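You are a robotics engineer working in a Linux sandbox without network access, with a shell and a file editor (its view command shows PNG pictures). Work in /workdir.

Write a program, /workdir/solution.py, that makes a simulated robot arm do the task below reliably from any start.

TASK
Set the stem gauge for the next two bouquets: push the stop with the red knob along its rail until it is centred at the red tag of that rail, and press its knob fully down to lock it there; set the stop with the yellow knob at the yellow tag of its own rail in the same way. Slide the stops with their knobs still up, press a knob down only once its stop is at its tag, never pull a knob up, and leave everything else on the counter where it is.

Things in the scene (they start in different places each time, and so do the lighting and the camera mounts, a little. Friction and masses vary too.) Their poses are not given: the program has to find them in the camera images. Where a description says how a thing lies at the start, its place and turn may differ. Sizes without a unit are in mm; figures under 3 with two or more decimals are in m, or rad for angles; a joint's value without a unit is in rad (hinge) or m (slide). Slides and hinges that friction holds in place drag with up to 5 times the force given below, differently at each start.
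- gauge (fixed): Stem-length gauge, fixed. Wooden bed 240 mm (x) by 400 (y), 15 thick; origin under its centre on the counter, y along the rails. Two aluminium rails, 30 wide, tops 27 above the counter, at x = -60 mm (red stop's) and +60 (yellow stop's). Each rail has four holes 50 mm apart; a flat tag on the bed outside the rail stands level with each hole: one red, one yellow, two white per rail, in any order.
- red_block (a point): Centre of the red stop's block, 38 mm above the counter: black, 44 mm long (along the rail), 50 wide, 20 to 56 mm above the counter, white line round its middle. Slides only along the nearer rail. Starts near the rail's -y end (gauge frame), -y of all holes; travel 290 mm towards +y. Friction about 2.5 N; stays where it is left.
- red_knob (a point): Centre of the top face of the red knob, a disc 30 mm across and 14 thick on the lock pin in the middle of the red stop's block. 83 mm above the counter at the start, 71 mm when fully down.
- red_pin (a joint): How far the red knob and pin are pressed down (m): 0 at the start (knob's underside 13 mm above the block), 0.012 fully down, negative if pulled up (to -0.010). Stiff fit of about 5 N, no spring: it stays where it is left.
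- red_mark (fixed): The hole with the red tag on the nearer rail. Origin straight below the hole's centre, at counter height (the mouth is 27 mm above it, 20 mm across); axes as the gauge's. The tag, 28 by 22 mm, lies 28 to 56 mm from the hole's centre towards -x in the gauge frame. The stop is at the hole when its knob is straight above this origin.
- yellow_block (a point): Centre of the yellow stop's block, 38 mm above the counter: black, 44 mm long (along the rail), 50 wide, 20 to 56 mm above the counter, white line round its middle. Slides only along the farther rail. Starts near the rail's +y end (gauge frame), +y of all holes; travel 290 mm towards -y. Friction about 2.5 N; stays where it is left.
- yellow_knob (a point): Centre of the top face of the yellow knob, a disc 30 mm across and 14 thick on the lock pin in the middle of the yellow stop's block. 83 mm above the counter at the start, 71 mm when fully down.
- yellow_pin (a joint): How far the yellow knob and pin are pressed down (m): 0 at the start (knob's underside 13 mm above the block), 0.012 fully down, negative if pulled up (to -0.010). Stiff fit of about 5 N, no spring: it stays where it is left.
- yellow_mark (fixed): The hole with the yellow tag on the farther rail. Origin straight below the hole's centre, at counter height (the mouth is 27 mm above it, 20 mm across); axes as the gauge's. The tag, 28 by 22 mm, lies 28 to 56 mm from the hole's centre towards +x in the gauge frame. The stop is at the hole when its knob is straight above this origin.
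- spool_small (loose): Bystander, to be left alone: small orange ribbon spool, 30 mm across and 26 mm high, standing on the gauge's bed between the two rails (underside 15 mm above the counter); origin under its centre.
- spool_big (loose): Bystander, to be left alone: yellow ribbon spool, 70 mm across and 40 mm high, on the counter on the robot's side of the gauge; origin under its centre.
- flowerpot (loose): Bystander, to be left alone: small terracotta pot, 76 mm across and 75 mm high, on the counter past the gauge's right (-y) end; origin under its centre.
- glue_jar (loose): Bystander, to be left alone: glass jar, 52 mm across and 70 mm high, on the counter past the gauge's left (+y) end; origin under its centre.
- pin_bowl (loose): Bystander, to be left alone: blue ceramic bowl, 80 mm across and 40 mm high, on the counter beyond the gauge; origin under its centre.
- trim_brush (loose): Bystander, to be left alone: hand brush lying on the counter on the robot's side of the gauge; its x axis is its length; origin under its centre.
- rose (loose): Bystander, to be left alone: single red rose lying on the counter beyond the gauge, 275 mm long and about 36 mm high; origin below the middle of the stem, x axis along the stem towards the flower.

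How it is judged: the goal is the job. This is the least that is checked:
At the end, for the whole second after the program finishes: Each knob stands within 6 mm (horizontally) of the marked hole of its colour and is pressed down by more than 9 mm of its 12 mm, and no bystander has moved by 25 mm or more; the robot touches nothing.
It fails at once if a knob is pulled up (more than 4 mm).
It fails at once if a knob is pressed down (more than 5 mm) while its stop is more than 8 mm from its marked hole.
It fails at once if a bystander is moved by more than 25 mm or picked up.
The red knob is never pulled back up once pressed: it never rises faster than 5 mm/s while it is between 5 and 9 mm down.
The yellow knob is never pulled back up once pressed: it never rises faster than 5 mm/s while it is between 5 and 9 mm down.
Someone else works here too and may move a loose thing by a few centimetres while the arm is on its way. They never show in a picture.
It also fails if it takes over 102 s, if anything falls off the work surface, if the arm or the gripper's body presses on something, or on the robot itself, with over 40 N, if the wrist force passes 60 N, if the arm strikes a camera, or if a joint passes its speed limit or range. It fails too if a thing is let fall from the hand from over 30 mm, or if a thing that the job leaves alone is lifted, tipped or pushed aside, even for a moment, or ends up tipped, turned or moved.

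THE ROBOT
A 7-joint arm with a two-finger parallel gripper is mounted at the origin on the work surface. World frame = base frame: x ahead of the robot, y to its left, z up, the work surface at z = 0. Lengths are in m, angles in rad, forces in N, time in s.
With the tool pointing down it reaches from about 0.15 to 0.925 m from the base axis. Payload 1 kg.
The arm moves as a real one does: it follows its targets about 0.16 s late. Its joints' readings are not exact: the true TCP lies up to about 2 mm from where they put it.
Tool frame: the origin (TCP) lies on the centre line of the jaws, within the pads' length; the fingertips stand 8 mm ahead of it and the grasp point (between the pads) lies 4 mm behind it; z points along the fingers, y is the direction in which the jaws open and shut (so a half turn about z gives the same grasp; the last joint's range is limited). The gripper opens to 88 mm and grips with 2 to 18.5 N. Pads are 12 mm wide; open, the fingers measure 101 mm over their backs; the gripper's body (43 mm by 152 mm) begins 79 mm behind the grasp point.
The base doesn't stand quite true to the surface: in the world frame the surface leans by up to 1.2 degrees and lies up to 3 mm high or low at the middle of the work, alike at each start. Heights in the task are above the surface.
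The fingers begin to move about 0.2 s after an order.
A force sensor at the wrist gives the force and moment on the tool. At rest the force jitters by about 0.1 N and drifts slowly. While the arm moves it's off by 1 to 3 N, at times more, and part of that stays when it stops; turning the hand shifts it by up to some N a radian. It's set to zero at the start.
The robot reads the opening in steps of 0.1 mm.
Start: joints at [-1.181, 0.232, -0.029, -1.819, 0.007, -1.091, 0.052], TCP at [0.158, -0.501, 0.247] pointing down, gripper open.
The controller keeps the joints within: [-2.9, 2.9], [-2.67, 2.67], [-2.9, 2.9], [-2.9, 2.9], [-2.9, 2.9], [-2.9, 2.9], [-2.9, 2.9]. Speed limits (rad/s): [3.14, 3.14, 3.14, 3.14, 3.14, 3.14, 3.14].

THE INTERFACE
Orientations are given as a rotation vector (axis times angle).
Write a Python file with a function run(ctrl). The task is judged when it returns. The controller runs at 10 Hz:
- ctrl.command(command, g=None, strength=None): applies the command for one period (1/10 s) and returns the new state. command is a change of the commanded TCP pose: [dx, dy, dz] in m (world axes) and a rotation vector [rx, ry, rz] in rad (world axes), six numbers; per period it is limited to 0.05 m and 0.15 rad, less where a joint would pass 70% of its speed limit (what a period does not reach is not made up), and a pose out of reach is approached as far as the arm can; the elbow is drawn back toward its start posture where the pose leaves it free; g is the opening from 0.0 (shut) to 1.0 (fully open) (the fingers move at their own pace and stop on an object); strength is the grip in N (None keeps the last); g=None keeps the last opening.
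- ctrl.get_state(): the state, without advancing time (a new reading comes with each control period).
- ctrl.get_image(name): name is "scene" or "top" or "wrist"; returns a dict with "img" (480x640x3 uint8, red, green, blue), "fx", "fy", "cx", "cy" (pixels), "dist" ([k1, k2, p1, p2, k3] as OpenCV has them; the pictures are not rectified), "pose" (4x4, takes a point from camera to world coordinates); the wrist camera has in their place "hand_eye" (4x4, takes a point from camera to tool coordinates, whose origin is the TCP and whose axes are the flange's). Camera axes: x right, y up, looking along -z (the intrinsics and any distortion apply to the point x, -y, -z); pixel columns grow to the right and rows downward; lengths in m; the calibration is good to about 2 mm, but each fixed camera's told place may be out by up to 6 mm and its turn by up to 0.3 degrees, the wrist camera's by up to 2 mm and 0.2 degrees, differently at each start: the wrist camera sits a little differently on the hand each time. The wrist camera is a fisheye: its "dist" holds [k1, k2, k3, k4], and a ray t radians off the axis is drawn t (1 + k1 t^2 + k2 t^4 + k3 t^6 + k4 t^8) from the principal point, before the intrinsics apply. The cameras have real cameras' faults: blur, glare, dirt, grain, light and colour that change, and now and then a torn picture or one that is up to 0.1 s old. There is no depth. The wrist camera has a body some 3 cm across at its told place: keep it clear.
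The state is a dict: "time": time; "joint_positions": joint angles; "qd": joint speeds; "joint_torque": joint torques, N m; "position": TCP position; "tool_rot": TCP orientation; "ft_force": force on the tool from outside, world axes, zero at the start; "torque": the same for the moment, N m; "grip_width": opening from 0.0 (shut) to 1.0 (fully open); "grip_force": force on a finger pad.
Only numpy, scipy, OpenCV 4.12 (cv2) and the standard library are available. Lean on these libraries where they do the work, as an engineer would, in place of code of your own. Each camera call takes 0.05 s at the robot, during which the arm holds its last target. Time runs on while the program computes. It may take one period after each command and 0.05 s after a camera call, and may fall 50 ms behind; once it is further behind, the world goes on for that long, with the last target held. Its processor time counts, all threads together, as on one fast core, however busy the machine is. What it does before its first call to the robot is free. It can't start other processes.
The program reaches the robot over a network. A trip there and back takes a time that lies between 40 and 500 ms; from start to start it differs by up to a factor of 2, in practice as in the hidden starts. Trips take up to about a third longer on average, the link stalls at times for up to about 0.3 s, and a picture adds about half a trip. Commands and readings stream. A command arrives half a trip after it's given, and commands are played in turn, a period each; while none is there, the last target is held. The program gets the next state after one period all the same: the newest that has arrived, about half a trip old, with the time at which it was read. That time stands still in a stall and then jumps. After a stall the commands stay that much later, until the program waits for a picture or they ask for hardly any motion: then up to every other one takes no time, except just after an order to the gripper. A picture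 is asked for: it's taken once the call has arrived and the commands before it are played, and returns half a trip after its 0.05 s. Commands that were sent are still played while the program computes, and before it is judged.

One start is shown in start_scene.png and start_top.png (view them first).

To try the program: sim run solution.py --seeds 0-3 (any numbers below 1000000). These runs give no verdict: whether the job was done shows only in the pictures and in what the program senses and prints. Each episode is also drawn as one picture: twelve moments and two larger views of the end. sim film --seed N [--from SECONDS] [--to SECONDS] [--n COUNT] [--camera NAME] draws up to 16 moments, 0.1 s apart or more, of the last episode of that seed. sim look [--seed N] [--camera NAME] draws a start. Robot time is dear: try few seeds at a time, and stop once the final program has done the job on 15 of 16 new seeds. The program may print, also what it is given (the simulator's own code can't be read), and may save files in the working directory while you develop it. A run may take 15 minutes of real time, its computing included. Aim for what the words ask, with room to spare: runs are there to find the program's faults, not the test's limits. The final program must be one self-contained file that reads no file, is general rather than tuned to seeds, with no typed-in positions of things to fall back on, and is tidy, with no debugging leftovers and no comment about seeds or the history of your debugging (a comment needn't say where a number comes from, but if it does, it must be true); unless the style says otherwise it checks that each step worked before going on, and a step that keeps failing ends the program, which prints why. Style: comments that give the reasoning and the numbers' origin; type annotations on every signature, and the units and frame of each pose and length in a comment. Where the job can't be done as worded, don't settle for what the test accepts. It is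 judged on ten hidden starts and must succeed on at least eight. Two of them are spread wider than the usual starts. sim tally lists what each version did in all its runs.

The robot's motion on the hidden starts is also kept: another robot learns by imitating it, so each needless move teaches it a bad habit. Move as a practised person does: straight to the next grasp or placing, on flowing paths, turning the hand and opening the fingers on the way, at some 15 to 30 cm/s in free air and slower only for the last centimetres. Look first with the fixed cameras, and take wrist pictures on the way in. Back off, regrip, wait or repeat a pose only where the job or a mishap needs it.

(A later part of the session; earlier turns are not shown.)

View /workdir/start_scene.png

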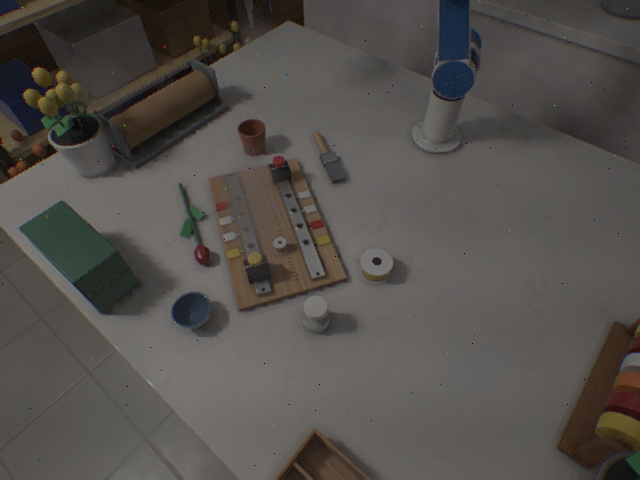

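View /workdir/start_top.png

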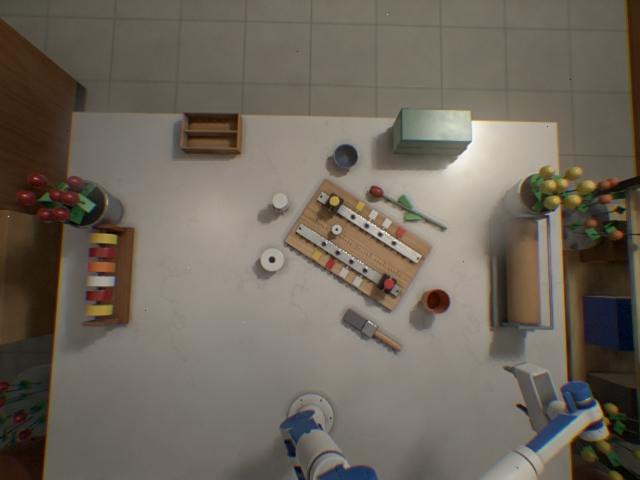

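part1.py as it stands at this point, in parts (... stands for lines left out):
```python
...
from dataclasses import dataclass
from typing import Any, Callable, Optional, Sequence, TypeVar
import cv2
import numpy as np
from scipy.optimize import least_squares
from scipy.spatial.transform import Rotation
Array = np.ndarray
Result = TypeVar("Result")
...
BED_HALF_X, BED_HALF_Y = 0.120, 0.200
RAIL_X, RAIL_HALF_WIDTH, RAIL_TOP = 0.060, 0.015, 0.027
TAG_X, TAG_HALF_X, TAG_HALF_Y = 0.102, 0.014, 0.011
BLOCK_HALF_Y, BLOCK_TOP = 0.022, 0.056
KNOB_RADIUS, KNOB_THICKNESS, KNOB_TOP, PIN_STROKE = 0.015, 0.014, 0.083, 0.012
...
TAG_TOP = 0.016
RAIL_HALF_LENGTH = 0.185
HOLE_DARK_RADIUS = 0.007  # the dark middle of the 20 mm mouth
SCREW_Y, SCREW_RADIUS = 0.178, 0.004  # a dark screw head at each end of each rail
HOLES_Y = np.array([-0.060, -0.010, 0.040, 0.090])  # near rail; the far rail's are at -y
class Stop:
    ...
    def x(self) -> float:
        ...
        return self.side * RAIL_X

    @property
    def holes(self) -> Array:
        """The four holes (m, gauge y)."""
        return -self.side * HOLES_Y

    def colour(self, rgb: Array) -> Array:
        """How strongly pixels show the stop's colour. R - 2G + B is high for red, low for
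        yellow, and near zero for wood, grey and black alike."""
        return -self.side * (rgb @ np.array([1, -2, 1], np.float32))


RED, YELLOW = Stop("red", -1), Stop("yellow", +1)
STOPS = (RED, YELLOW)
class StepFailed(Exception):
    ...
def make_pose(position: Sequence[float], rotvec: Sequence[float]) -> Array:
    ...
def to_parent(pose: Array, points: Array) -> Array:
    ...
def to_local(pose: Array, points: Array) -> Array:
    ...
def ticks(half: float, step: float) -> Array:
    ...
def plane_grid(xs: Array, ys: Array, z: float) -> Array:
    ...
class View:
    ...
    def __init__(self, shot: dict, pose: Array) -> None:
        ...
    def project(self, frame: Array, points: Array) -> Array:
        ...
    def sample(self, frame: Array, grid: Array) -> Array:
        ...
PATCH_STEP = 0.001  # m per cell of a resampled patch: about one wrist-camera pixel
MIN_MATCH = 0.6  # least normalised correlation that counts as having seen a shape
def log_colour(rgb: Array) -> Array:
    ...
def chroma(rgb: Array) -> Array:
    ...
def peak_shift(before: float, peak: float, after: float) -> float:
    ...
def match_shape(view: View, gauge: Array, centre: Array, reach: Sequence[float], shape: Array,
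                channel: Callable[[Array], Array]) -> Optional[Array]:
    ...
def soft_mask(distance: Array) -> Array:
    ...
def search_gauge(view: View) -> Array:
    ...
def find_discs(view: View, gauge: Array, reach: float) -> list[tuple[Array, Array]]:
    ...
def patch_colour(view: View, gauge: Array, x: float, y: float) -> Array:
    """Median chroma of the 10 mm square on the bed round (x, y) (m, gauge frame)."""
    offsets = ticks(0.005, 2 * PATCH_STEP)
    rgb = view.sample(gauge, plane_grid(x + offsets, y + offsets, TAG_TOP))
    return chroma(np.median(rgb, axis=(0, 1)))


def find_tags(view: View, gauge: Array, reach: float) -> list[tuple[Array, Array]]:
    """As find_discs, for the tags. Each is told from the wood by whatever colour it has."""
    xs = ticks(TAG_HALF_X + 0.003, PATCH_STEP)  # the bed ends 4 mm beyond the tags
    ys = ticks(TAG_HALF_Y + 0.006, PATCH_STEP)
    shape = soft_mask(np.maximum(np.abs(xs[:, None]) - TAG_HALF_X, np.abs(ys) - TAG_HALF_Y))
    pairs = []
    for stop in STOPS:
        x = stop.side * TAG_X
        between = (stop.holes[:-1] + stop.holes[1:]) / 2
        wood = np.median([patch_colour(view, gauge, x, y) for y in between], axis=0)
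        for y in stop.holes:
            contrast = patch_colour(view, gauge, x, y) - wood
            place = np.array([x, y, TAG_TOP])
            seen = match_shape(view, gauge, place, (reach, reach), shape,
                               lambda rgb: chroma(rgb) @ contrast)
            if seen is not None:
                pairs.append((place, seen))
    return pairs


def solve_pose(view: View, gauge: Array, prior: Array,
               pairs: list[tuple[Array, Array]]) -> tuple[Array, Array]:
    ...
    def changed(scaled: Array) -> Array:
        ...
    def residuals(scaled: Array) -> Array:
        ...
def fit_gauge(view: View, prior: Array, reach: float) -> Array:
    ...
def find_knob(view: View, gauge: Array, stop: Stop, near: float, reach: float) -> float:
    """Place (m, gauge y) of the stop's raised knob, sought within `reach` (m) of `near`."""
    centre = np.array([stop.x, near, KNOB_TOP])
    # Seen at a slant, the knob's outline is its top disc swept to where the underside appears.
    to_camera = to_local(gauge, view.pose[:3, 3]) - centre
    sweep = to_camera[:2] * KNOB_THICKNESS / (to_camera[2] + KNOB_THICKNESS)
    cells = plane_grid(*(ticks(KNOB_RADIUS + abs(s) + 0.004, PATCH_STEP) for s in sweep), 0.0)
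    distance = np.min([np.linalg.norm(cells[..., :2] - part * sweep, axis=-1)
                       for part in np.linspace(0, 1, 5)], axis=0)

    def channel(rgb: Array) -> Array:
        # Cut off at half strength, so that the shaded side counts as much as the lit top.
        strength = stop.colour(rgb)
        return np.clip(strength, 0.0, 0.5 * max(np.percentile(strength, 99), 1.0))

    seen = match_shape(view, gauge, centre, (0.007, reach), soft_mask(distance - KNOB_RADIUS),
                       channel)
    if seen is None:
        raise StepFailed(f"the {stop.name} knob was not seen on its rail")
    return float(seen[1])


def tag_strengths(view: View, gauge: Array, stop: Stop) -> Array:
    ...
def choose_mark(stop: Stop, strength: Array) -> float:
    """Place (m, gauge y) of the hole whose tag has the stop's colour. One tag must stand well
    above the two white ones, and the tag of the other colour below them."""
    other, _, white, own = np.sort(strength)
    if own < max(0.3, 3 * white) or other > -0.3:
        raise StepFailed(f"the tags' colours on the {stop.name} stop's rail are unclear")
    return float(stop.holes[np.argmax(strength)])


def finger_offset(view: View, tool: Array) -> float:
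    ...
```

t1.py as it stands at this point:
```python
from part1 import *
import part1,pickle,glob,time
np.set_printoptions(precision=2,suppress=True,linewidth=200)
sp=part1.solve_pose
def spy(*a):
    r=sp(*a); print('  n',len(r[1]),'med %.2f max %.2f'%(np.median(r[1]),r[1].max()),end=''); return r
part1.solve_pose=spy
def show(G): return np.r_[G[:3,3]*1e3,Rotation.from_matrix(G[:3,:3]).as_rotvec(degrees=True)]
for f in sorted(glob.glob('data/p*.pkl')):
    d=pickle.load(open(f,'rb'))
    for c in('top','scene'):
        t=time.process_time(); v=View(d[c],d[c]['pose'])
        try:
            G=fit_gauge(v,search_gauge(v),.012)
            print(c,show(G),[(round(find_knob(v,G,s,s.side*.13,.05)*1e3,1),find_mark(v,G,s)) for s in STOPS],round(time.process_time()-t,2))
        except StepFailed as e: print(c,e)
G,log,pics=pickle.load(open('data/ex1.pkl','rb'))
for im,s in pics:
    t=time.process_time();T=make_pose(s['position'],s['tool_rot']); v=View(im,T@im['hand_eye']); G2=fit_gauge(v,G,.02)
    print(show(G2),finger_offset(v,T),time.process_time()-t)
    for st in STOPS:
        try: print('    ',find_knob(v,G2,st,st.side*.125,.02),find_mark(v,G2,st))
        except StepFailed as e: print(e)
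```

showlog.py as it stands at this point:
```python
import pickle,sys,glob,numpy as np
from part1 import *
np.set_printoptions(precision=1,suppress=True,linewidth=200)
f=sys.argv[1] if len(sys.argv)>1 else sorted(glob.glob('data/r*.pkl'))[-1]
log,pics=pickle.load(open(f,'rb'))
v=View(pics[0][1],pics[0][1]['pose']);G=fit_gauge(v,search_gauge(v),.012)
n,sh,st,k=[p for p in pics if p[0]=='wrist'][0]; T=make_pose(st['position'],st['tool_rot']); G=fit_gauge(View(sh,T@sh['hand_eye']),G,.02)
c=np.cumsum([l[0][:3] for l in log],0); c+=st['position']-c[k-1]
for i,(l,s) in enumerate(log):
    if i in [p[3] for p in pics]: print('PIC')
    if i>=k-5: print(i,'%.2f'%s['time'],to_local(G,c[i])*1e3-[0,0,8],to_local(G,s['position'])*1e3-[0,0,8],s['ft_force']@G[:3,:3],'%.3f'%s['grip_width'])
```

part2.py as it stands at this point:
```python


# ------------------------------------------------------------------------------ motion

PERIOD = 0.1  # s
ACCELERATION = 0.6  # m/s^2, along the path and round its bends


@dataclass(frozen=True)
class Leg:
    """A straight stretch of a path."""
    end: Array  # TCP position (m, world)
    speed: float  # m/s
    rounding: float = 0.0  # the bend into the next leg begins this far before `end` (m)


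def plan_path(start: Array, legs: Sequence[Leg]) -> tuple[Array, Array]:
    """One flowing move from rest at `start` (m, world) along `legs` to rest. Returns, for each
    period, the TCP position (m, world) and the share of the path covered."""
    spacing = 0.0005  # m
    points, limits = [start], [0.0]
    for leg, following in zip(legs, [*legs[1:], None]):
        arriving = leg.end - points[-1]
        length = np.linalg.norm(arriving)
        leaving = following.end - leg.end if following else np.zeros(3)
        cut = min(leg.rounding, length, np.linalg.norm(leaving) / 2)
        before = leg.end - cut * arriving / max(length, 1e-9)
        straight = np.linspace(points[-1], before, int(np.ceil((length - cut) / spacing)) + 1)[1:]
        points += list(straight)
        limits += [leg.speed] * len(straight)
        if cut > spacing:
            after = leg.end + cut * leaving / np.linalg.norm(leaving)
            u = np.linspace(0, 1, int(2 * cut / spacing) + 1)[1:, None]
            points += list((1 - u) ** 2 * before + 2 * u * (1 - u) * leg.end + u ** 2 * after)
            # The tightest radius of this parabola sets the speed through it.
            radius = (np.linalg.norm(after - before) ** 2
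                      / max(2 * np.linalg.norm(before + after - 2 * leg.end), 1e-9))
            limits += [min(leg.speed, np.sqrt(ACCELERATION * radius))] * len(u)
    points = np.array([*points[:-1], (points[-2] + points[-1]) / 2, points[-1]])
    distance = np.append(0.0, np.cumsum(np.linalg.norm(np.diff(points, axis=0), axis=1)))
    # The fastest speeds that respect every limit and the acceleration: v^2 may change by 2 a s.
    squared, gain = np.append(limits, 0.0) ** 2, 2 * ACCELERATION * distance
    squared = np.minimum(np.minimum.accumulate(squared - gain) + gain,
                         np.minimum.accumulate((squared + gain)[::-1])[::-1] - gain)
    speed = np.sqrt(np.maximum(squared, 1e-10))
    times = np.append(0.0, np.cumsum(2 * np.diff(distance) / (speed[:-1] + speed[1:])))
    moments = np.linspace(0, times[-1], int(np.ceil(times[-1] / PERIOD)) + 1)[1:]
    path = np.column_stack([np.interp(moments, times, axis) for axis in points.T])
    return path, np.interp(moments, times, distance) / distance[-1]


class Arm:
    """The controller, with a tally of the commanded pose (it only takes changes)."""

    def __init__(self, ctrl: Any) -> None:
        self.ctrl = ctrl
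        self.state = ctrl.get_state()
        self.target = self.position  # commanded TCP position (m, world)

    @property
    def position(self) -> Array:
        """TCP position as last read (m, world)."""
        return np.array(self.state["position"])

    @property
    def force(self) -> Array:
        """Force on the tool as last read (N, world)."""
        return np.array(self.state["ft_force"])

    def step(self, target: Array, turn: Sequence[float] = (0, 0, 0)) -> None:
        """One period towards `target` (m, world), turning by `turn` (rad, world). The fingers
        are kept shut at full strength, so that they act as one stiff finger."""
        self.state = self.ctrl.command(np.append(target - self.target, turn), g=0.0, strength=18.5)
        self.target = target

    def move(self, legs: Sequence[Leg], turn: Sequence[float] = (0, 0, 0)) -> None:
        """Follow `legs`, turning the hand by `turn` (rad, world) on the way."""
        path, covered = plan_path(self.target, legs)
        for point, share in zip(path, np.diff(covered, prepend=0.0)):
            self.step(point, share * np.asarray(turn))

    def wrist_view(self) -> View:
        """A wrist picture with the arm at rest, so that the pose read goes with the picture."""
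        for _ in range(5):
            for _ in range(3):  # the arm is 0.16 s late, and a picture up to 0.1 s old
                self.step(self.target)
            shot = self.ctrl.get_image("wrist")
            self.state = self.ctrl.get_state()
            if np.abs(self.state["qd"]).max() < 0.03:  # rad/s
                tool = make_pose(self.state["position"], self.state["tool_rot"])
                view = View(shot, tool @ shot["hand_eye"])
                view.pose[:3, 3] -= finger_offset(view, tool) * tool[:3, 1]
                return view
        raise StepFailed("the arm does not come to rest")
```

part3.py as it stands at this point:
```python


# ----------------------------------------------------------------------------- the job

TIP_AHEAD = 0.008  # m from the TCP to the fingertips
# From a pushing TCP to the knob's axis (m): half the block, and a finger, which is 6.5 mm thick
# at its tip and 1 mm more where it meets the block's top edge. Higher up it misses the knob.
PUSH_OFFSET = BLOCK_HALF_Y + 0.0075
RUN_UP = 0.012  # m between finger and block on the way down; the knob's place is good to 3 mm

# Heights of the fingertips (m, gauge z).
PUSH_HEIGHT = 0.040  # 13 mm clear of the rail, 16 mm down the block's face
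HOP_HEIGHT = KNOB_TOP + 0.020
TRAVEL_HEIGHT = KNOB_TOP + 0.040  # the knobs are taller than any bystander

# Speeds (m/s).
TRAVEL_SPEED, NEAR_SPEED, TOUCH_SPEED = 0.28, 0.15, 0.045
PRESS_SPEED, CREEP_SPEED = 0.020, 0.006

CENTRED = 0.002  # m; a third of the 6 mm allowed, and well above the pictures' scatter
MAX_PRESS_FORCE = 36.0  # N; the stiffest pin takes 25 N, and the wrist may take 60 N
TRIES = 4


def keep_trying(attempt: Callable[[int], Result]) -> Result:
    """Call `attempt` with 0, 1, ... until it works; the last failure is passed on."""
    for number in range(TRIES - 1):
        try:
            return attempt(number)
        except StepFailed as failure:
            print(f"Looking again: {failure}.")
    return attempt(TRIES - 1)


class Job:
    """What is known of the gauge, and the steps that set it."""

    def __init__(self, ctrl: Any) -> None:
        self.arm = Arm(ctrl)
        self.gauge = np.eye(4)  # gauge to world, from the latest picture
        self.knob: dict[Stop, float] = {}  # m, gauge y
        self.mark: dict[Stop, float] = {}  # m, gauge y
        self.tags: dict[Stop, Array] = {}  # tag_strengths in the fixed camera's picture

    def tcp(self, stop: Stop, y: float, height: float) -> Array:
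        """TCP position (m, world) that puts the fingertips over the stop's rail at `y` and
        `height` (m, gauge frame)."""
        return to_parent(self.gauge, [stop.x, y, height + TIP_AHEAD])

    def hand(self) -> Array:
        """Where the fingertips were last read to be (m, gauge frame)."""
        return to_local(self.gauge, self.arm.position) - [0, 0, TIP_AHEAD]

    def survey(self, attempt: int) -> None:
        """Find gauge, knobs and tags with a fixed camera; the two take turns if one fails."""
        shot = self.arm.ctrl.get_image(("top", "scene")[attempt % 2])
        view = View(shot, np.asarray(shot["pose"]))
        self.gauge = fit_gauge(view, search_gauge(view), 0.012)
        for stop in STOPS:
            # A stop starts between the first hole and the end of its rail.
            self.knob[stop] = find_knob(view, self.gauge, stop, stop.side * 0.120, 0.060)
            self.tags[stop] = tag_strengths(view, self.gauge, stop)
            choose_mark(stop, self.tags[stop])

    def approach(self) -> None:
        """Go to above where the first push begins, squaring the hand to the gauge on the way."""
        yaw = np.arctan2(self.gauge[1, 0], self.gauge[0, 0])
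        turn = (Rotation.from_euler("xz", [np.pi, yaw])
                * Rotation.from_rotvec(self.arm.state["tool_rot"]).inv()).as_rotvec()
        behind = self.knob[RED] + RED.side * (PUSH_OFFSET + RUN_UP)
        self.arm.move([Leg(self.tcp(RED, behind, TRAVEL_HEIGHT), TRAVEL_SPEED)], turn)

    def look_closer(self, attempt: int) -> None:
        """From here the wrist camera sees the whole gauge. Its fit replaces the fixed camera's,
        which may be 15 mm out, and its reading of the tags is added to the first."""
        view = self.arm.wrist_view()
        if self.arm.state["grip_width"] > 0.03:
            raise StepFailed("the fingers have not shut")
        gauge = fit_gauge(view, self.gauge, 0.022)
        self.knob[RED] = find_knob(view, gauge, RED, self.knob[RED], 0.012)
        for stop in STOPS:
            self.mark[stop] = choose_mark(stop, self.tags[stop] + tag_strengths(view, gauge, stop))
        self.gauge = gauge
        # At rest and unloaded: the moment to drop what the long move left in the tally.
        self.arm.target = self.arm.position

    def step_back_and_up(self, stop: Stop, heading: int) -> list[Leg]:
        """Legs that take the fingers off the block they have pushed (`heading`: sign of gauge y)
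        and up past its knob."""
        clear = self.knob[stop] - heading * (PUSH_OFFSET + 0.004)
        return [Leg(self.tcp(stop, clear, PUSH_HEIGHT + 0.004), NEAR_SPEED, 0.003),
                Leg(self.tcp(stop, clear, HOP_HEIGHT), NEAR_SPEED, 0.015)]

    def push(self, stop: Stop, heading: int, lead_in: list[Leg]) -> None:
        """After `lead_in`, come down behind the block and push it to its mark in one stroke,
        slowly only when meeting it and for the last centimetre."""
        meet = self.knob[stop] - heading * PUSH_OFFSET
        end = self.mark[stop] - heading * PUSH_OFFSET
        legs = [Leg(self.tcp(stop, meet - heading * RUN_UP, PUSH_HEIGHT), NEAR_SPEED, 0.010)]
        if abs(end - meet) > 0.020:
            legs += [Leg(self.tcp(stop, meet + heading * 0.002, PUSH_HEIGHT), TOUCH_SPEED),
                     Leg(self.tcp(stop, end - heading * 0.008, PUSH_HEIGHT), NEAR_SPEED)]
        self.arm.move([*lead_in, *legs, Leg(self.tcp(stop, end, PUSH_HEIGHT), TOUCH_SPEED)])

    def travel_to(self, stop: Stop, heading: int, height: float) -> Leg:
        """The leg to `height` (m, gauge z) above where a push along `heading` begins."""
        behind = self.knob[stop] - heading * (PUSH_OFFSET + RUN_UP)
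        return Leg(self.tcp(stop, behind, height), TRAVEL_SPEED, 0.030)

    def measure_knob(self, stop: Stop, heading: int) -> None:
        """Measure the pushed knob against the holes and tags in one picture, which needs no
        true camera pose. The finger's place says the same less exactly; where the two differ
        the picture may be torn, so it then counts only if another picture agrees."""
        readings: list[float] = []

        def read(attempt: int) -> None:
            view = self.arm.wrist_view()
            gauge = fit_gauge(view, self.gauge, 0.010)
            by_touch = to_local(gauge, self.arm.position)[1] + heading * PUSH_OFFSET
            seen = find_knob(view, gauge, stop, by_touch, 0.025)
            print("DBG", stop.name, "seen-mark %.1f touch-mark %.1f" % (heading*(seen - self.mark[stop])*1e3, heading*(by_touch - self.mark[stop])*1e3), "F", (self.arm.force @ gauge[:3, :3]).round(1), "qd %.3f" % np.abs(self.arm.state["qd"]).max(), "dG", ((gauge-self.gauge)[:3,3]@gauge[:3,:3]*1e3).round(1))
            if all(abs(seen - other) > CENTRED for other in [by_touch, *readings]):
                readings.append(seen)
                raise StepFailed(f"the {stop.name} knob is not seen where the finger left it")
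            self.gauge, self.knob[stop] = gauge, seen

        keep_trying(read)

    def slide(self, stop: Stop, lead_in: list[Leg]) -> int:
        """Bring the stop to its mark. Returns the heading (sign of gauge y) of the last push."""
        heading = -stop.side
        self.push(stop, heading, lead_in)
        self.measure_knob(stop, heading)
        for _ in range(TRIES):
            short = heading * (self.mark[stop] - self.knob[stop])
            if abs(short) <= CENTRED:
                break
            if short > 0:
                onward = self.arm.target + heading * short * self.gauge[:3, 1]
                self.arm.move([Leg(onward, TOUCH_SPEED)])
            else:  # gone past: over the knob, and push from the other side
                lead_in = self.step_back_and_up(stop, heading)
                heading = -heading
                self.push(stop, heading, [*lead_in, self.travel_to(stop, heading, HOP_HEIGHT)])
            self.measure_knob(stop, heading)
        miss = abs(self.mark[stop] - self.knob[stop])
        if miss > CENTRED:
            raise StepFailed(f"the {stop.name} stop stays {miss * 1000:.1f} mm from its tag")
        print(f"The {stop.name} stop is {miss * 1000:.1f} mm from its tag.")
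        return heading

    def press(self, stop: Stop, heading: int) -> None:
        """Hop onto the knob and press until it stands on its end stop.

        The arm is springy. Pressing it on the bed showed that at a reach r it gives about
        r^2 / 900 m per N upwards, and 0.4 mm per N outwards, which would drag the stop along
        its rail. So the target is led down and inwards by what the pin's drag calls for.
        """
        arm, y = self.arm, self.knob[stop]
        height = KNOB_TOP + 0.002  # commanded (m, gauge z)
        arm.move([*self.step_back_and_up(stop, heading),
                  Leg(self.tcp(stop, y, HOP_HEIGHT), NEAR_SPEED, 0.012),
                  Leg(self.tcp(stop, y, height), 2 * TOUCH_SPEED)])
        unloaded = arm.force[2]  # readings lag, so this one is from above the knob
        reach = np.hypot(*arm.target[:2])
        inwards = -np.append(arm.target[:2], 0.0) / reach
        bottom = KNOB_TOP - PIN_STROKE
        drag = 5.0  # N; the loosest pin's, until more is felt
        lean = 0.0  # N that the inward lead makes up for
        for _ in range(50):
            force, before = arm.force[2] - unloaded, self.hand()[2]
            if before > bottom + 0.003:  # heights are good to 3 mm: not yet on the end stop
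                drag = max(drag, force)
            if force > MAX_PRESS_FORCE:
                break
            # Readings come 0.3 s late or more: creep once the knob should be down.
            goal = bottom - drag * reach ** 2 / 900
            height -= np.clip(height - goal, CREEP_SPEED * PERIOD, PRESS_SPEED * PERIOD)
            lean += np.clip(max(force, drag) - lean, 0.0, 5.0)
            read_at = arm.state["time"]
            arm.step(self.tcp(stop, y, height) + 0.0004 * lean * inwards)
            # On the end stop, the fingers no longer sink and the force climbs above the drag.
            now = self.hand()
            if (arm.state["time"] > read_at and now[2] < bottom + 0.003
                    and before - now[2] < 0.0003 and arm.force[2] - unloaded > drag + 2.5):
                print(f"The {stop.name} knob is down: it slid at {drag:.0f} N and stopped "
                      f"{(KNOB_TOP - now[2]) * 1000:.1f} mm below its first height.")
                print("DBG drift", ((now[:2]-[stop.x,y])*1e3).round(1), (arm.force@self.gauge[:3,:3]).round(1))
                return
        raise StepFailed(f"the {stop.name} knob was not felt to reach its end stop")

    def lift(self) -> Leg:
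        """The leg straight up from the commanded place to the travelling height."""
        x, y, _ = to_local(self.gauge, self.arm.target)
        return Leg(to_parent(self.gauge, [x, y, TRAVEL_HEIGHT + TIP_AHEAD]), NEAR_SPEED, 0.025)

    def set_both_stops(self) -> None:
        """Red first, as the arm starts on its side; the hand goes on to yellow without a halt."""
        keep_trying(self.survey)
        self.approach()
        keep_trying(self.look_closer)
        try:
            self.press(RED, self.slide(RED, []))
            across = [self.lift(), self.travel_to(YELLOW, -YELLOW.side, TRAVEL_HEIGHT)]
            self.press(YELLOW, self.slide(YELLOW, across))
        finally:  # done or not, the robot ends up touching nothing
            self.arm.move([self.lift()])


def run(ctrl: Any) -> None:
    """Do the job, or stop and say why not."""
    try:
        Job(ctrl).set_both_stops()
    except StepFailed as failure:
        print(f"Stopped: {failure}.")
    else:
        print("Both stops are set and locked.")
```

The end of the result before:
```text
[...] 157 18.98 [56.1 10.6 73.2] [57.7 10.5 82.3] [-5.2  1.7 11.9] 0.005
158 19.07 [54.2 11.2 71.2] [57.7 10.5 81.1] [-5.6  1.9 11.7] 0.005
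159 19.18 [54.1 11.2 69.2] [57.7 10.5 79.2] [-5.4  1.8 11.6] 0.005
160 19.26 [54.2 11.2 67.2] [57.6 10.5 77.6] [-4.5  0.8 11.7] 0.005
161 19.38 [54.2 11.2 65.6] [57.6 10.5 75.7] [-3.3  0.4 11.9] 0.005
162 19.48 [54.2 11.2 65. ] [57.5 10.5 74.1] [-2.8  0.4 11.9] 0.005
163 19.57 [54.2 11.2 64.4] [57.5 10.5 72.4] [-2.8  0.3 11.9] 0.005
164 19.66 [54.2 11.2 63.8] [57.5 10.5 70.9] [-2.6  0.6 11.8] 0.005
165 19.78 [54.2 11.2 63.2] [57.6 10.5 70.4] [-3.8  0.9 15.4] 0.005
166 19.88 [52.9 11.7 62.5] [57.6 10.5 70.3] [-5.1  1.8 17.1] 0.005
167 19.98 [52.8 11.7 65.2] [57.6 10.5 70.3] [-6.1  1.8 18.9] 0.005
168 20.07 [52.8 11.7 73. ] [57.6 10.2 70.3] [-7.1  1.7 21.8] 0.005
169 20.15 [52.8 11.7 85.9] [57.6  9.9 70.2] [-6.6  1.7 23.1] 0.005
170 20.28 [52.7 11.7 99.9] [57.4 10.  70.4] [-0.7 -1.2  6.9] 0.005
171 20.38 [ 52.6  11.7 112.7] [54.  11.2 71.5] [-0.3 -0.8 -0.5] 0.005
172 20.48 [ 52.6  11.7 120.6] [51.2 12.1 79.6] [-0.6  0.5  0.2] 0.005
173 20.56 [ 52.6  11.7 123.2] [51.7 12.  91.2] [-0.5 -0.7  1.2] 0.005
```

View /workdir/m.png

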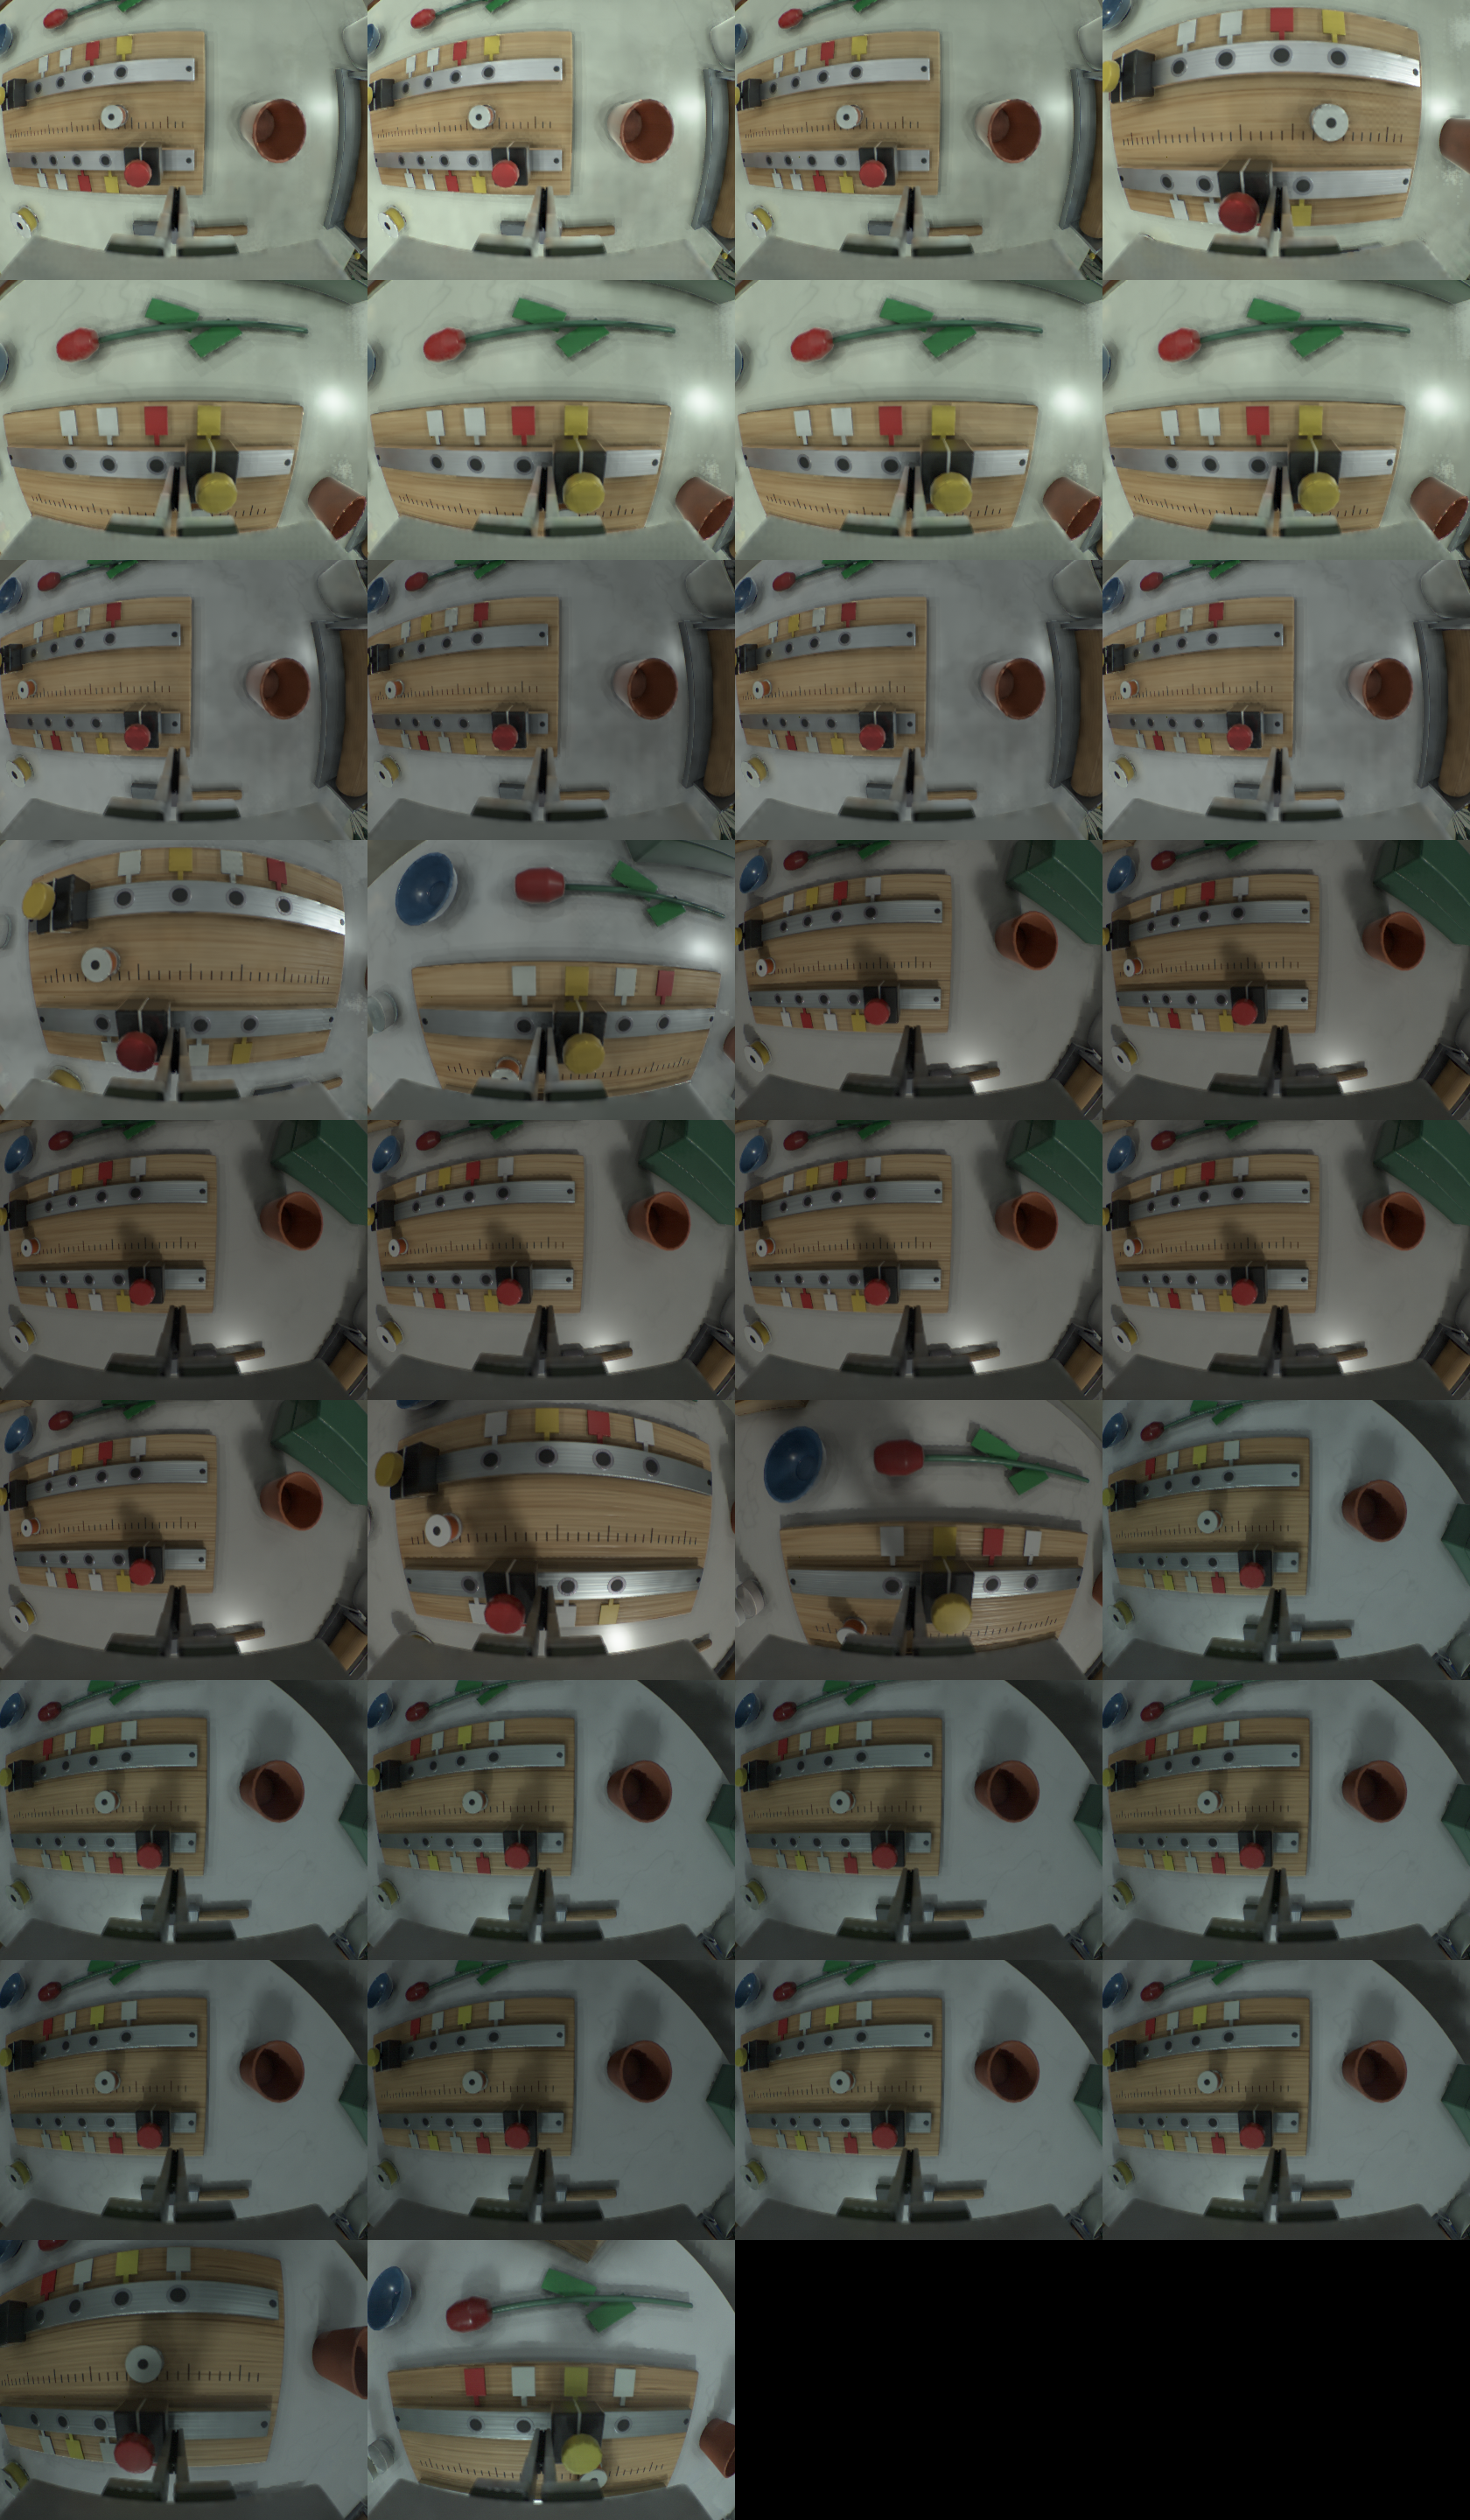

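```bash
cd /workdir; python3 - <<'E'
p=open('part1.py').read()
a=p.index('    def channel(rgb: Array) -> Array:\n        # Cut'); b=p.index('    seen = match_shape(view, gauge, centre, (0.007')
p=p[:a]+'''    wood = max(stop.colour(wood_colour(view, gauge, stop)), 0.0)

    def channel(rgb: Array) -> Array:
        # Chroma makes the shaded side count as much as the lit top, and the cut at the wood's
        # level makes wood, rail and block one background.
        strength = stop.colour(chroma(rgb)) - wood
        full = max(np.percentile(strength, 97), 0.1)
        return np.clip(strength, 0.15 * full, 0.7 * full)

'''+p[b:]
p=p.replace('''def find_tags(''','''def wood_colour(view: View, gauge: Array, stop: Stop) -> Array:
    """Chroma of the bare bed, taken between the tags of the stop's rail."""
    between = (stop.holes[:-1] + stop.holes[1:]) / 2
    return np.median([patch_colour(view, gauge, stop.side * TAG_X, y) for y in between], axis=0)


def find_tags(''').replace('''        x = stop.side * TAG_X
        between = (stop.holes[:-1] + stop.holes[1:]) / 2
        wood = np.median([patch_colour(view, gauge, x, y) for y in between], axis=0)
''','''        x, wood = stop.side * TAG_X, wood_colour(view, gauge, stop)
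''').replace('''How strongly pixels show the stop's colour. R - 2G + B is high for red, low for
        yellow, and near zero for wood, grey and black alike."""
        return -self.side * (rgb @''','''How strongly chromas show the stop's colour. R - 2G + B is high for red, low for
        yellow, and small for wood, grey and black alike."""
        return -self.side * (chromas @''').replace("def colour(self, rgb: Array)","def colour(self, chromas: Array)")
open('part1.py','w').write(p)
E
cat > t2.py <<'E'
from part1 import *
import part1,pickle,glob,sys
np.set_printoptions(precision=2,suppress=True,linewidth=200)
mt=cv2.matchTemplate; last={}
def spy(a,b,m):
    r=mt(a,b,m); last.update(p=a,s=r.max(),t=b); return r
cv2.matchTemplate=spy
sp=part1.solve_pose
def spy2(*a):
    r=sp(*a); last['n']=(len(r[1]),round(float(r[1].max()),1)); return r
part1.solve_pose=spy2
tiles=[]
def knob(v,G,s,near,reach,tile=True):
    try: k=find_knob(v,G,s,near,reach)
    except StepFailed: k=np.nan
    p=last['p']; tiles.append(cv2.resize(cv2.normalize(p,None,0,255,cv2.NORM_MINMAX).astype(np.uint8),(200,120))) if tile else 0
    return k,'%.2f'%last['s']
def line(v,G,s,k):
    ys=k+ticks(.006,.0002); xs=s.x+np.linspace(.017,.024,8)
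    pr=v.sample(G,plane_grid(xs,ys,.0565)).mean((0,2)); w=np.clip(pr-(pr.max()+np.median(pr))/2,0,None); return (w*ys).sum()/w.sum()
if len(sys.argv)<2:
  for f in sorted(glob.glob('data/p*.pkl')):
    d=pickle.load(open(f,'rb')); o=[]
    for c in('top','scene'):
        v=View(d[c],d[c]['pose']); G=fit_gauge(v,search_gauge(v),.012)
        for s in STOPS: k,sc=knob(v,G,s,s.side*.12,.06,False); o.append('%.1f(%s) %s'%(k*1e3,sc,np.sort(tag_strengths(v,G,s))[[0,2,3]]))
    print(*o)
for f in sys.argv[1:] or sorted(glob.glob('data/r*.pkl')):
    log,pics=pickle.load(open(f,'rb')); v=View(pics[0][1],pics[0][1]['pose']);G=fit_gauge(v,search_gauge(v),.012); lastp=None
    mk={s:choose_mark(s,tag_strengths(v,G,s)) for s in STOPS}
    print(f,G[:2,3],'yaw %.0f'%np.degrees(np.arctan2(G[1,0],G[0,0])),[knob(v,G,s,s.side*.12,.06,False)[1] for s in STOPS])
    for n,sh,st,k in pics:
        if n!='wrist' or (lastp is not None and np.linalg.norm(st['position']-lastp)<.003): continue
        lastp=st['position'];T=make_pose(st['position'],st['tool_rot']); v=View(sh,T@sh['hand_eye']); fo=finger_offset(v,T); fs=last['s']
        try: G=fit_gauge(v,G,.022)
        except StepFailed as e: print(e); continue
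        h=to_local(G,st['position']); s=RED if h[0]<0 else YELLOW
        k,sc=knob(v,G,s,h[1]-s.side*.03,.025)
        print('   ',s.name,'z%.0f'%(h[2]*1e3),last['n'],'fo %.2f (%.2f)'%(fo*1e3,fs),'knob-mark %.1f'%((k-mk[s])*1e3),sc,'line-knob %.1f'%((line(v,G,s,k)-k)*1e3) if h[2]<.06 else '')
while len(tiles)%8: tiles.append(tiles[0]*0)
cv2.imwrite('m.png',np.vstack([np.hstack(tiles[i:i+8]) for i in range(0,len(tiles),8)]))
E
python3 t2.py
```

View /workdir/m.png

```text
-121.8(0.92) [-0.54  0.    0.73] 123.2(0.97) [-0.37  0.01  0.2 ] -118.9(0.92) [-0.58  0.01  0.89] 123.8(0.93) [-0.8   0.01  0.49]
-138.2(0.78) [-0.45  0.    1.01] 120.4(0.93) [-1.01  0.01  0.44] -136.1(0.94) [-0.37  0.    0.82] 121.5(0.89) [-0.47  0.    0.26]
-127.9(0.91) [-0.51  0.01  0.89] 108.9(0.94) [-0.94  0.    0.52] -128.8(0.90) [-0.31  0.01  0.69] 111.4(0.90) [-0.78  0.    0.46]
-109.9(0.89) [-0.55  0.    0.98] 108.3(0.94) [-0.89  0.01  0.51] -109.5(0.90) [-0.48  0.    0.75] 109.6(0.92) [-0.5   0.01  0.43]
-122.7(0.84) [-0.52  0.    0.93] 119.8(0.86) [-1.01  0.    0.56] -119.0(0.93) [-0.42  0.    0.78] 119.4(0.92) [-0.49  0.    0.3 ]
-143.4(0.78) [-0.59  0.    0.95] 135.4(0.93) [-0.87  0.    0.57] -139.9(0.92) [-0.57  0.    0.87] 135.9(0.91) [-0.82  0.    0.52]
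-106.0(0.86) [-0.49  0.01  0.91] 140.3(0.95) [-0.81  0.01  0.46] -104.7(0.89) [-0.25  0.02  0.57] 141.1(0.87) [-0.8   0.02  0.39]
-124.4(0.78) [-0.6   0.01  0.98] 136.1(0.97) [-0.93  0.    0.59] -121.4(0.92) [-0.51  0.01  0.77] 136.5(0.93) [-0.71  0.    0.47]
-135.7(0.80) [-0.62  0.    1.01] 105.3(0.90) [-0.98  0.    0.56] -132.4(0.93) [-0.53  0.01  0.91] 107.2(0.94) [-0.82  0.    0.49]
-106.5(0.88) [-0.54  0.    0.79] 120.4(0.96) [-0.73  0.01  0.5 ] -106.5(0.87) [-0.36  0.    0.66] 122.0(0.88) [-0.37  0.    0.34]
data/r1799219006292.pkl [ 0.61 -0.  ] yaw 0 ['0.89', '0.94']
    red z128 (19, 0.7) fo 0.75 (0.99) knob-mark -100.7 0.87 
    red z48 (16, 0.9) fo 0.75 (0.98) knob-mark 0.1 0.85 line-knob 0.1
    red z100 (18, 0.7) fo 0.75 (0.99) knob-mark nan 0.59 
    yellow z128 (13, 1.0) fo 0.75 (0.99) knob-mark 49.9 0.87 
    yellow z47 (8, 0.7) fo 0.50 (0.99) knob-mark 0.4 0.87 line-knob 0.7
    yellow z100 (13, 1.4) fo 0.75 (0.99) knob-mark nan 0.61 
data/r1799219118035.pkl [ 0.61 -0.  ] yaw 0 ['0.89', '0.94']
data/r1799219254917.pkl [ 0.58 -0.1 ] yaw -8 ['0.84', '0.86']
    red z123 (19, 0.8) fo 0.75 (0.99) knob-mark -111.0 0.90 
    red z48 (16, 1.0) fo 0.50 (0.99) knob-mark 0.7 0.84 line-knob 0.2
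    yellow z48 (9, 0.7) fo 0.50 (0.99) knob-mark 0.4 0.86 line-knob 0.0
data/r1799219258293.pkl [ 0.61 -0.14] yaw -14 ['0.78', '0.93']
    red z129 (19, 1.1) fo 0.75 (0.99) knob-mark -178.0 0.91 
    red z49 (16, 1.1) fo 0.50 (0.99) knob-mark 0.7 0.86 line-knob 0.2
    yellow z47 (9, 0.7) fo 0.50 (0.99) knob-mark 0.5 0.87 line-knob 0.3
data/r1799219262327.pkl [ 0.61 -0.02] yaw 19 ['0.86', '0.95']
    red z133 (19, 1.1) fo 1.00 (0.99) knob-mark -146.1 0.93 
    red z48 (15, 1.1) fo 1.00 (0.99) knob-mark 0.7 0.88 line-knob -0.1
    yellow z48 (9, 0.8) fo 1.00 (0.99) knob-mark 1.3 0.83 line-knob -0.2
data/r1799219265202.pkl [0.59 0.17] yaw 32 ['0.91', '0.94']
    red z133 (19, 1.2) fo -0.75 (0.99) knob-mark -68.7 0.90 
    red z47 (15, 1.4) fo -0.50 (0.99) knob-mark 0.6 0.84 line-knob -0.2
    yellow z48 (9, 0.4) fo -0.75 (0.99) knob-mark 1.3 0.87 line-knob 0.4
```

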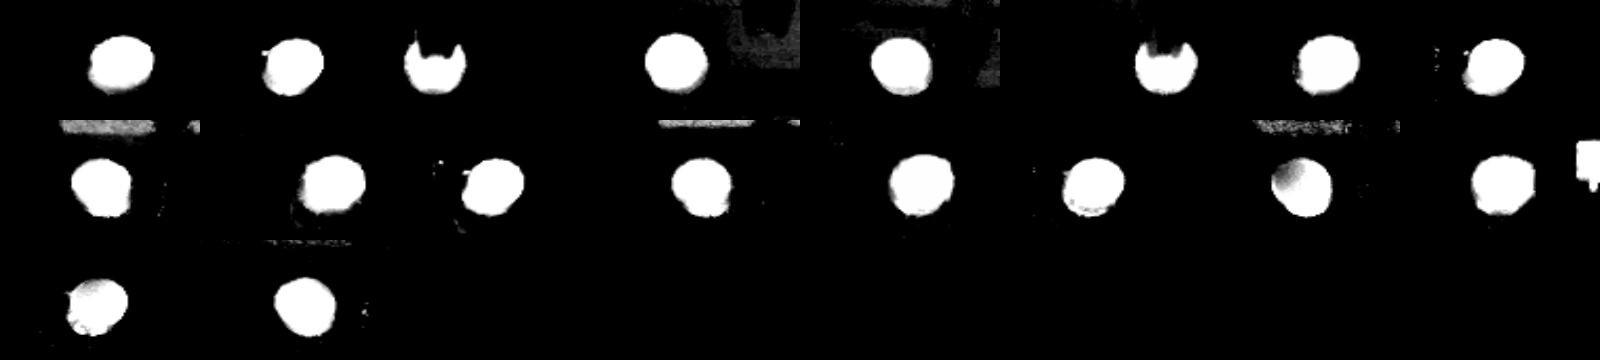

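```bash
cd /workdir; python3 - <<'E'
def sub(f,*prs):
    p=open(f).read()
    for a,b in prs:
        assert p.count(a)==1,a
        p=p.replace(a,b)
    open(f,'w').write(p)
sub('part1.py',("own < max(0.3, 3 * white) or other > -0.3","own < max(0.12, 5 * white) or other > -0.12"))
p=open('part2.py').read()
p=p[:p.index('    def wrist_view')]+'''    def wrist_view(self) -> View:
        """A wrist picture with the arm at rest, so that the pose read goes with the picture."""
        expected = self.target
        for _ in range(4):
            for _ in range(3):  # the arm is 0.16 s late, and a picture up to 0.1 s old
                self.step(self.target)
            earlier = self.position
            shot = self.ctrl.get_image("wrist")
            self.state = self.ctrl.get_state()
            # At rest means at the target or, if a load keeps it from there, no longer moving.
            if (np.linalg.norm(self.position - self.target) < 0.003
                    or np.linalg.norm(self.position - earlier) < 0.001):
                tool = make_pose(self.state["position"], self.state["tool_rot"])
                view = View(shot, tool @ shot["hand_eye"])
                view.pose[:3, 3] -= finger_offset(view, tool) * tool[:3, 1]
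                return view
        raise StepFailed("the arm does not come to rest")
'''.replace("        expected = self.target\n","")
open('part2.py','w').write(p)
sub('part3.py',
("        self.knob[RED] = find_knob(view, gauge, RED, self.knob[RED], 0.012)\n",""),
("        keep_trying(read)\n",'''        try:
            keep_trying(read)
        except StepFailed as failure:
            # Glare can outlast the retakes. The finger has swept the rail from behind the block,
            # so the block is against it, and the gauge's place is known from earlier pictures.
            print(f"Going by the finger's place, as {failure}.")
            self.knob[stop] = self.hand()[1] + heading * PUSH_OFFSET
'''),
("lean += np.clip(max(force, drag) - lean, 0.0, 5.0)","lean += np.clip(force - lean, 0.0, 6.0)"),
('''    def lift(self) -> Leg:
        """The leg straight up from the commanded place to the travelling height."""
        x, y, _ = to_local(self.gauge, self.arm.target)
        return Leg(to_parent(self.gauge, [x, y, TRAVEL_HEIGHT + TIP_AHEAD]), NEAR_SPEED, 0.025)
''','''    def lift(self) -> list[Leg]:
        """Legs that first take the load off, by bringing the target back to where the hand
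        really is, and then go straight up to the travelling height."""
        x, y, _ = self.hand()
        above = to_parent(self.gauge, [x, y, TRAVEL_HEIGHT + TIP_AHEAD])
        return [Leg(self.arm.position, NEAR_SPEED, 0.010), Leg(above, NEAR_SPEED, 0.025)]
'''),
("[self.lift(), self","[*self.lift(), self"),("self.arm.move([self.lift()])","self.arm.move(self.lift())"),
(', "qd %.3f" % np.abs(self.arm.state["qd"]).max()',''))
E
cat part1.py part2.py part3.py logger.py > dev.py; sim run dev.py --seeds 4,6,7,9,10,11
```

```text
seed 4: ran (18.87 s, 0.32 s of it while the program computed)
  peaks (forces smoothed over 0.04 s; joint_speed as a share of its limit): {'wrist_N': 23.2, 'joint_speed': 0.14}
  printed:
    DBG red seen-mark 0.6 touch-mark 1.3 F [ 1.3 -2.4 -1.8] dG [-0.1 -1.3  0.1]
    The red stop is 0.6 mm from its tag.
    The red knob is down: it slid at 12 N and stopped 12.2 mm below its first height.
    DBG drift [0.1 0. ] [-0.7  0.5 16.5]
    DBG yellow seen-mark -0.4 touch-mark -0.3 F [0.9 2.6 1. ] dG [-0.1  0.2 -0.2]
    The yellow stop is 0.4 mm from its tag.
    The yellow knob is down: it slid at 11 N and stopped 11.7 mm below its first height.
    DBG drift [0.5 0.9] [-1.5  2.5 15.9]
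    Both stops are set and locked.
    data/r1799219405336.pkl
seed 6: ran (19.61 s, 0.07 s of it while the program computed)
  peaks (forces smoothed over 0.04 s; joint_speed as a share of its limit): {'wrist_N': 28.26, 'joint_speed': 0.13}
  printed:
    DBG red seen-mark 0.6 touch-mark 1.2 F [-0.7 -2.6 -2.2] dG [-0.4 -1.2 -0.1]
    The red stop is 0.6 mm from its tag.
    The red knob is down: it slid at 12 N and stopped 15.1 mm below its first height.
    DBG drift [-0.1  0.1] [-2.6  0.6 17.7]
    DBG yellow seen-mark -1.7 touch-mark -1.0 F [-1.1  2.2  2.5] dG [-0.1 -0.4 -0.6]
    The yellow stop is 1.7 mm from its tag.
    The yellow knob is down: it slid at 12 N and stopped 14.8 mm below its first height.
    DBG drift [ 0.3 -0.1] [-4.8  1.8 18.9]
    Both stops are set and locked.
    data/r1799219406389.pkl
seed 7: ran (18.58 s, 0.17 s of it while the program computed)
  peaks (forces smoothed over 0.04 s; joint_speed as a share of its limit): {'wrist_N': 23.63, 'joint_speed': 0.15}
  printed:
    DBG red seen-mark 0.5 touch-mark 1.1 F [ 0.1 -2.2 -0.4] dG [ 0.2 -0.9 -0. ]
    The red stop is 0.5 mm from its tag.
    The red knob is down: it slid at 12 N and stopped 14.1 mm below its first height.
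    DBG drift [0.2 0.1] [-1.6  0.3 16.8]
    DBG yellow seen-mark -1.1 touch-mark -1.0 F [-2.3  2.6 -1. ] dG [-0.  -0.7  0. ]
    The yellow stop is 1.1 mm from its tag.
    The yellow knob is down: it slid at 11 N and stopped 13.9 mm below its first height.
    DBG drift [ 0.2 -0. ] [-2.6  1.  14.3]
    Both stops are set and locked.
    data/r1799219404539.pkl
seed 9: ran (18.64 s, 0.14 s of it while the program computed)
  peaks (forces smoothed over 0.04 s; joint_speed as a share of its limit): {'wrist_N': 21.18, 'joint_speed': 0.16}
  printed:
    DBG red seen-mark 0.6 touch-mark 1.3 F [ 0.4 -2.1 -0.2] dG [-0.6 -1.3 -0.1]
    The red stop is 0.6 mm from its tag.
    The red knob is down: it slid at 12 N and stopped 14.1 mm below its first height.
    DBG drift [0.4 0.1] [-1.9  0.8 17.3]
    DBG yellow seen-mark -0.2 touch-mark 0.0 F [-1.2  2.6  2.1] dG [-0.   0.2 -0.2]
    The yellow stop is 0.2 mm from its tag.
    The yellow knob is down: it slid at 10 N and stopped 13.7 mm below its first height.
    DBG drift [0.  0.4] [-3.9  2.  15. ]
    Both stops are set and locked.
    data/r1799219404796.pkl
seed 10: ran (19.07 s, 0.28 s of it while the program computed)
  peaks (forces smoothed over 0.04 s; joint_speed as a share of its limit): {'wrist_N': 26.57, 'joint_speed': 0.14}
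  printed:
    DBG red seen-mark 1.6 touch-mark 1.6 F [-0.5 -2.8 -2.2] dG [-0.4 -1.4 -0.1]
    The red stop is 1.6 mm from its tag.
    The red knob is down: it slid at 12 N and stopped 12.9 mm below its first height.
    DBG drift [ 0.2 -0. ] [-1.2 -0.2 18.5]
    DBG yellow seen-mark -0.6 touch-mark -0.4 F [1.4 2.1 2.6] dG [ 0.1 -0.1 -0.3]
    The yellow stop is 0.6 mm from its tag.
    The yellow knob is down: it slid at 12 N and stopped 12.5 mm below its first height.
    DBG drift [0.2 0.1] [-1.7  0.5 15.2]
    Both stops are set and locked.
    data/r1799219426940.pkl
seed 11: ran (19.96 s, 0.23 s of it while the program computed)
  peaks (forces smoothed over 0.04 s; joint_speed as a share of its limit): {'wrist_N': 23.02, 'joint_speed': 0.13}
  printed:
    DBG red seen-mark 0.6 touch-mark 1.2 F [ 0.  -2.4 -1.9] dG [-0.6 -1.   0.5]
    The red stop is 0.6 mm from its tag.
    The red knob is down: it slid at 12 N and stopped 12.9 mm below its first height.
    DBG drift [0.3 0.1] [-1.1  0.7 16.7]
    DBG yellow seen-mark -0.2 touch-mark 0.3 F [-0.6  2.6  2.3] dG [ 0.2  0.4 -0.5]
    The yellow stop is 0.2 mm from its tag.
    The yellow knob is down: it slid at 11 N and stopped 12.5 mm below its first height.
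    DBG drift [0.4 0.3] [-1.4  0.8 14.7]
    Both stops are set and locked.
    data/r1799219428323.pkl
seed 4 drawn, picture: /workdir/pics/film_23_4.png
seed 6 drawn, picture: /workdir/pics/film_23_6.png
seed 7 drawn, picture: /workdir/pics/film_23_7.png
seed 9 drawn, picture: /workdir/pics/film_23_9.png
seed 10 drawn, picture: /workdir/pics/film_23_10.png
seed 11 drawn, picture: /workdir/pics/film_23_11.png
6 run
```

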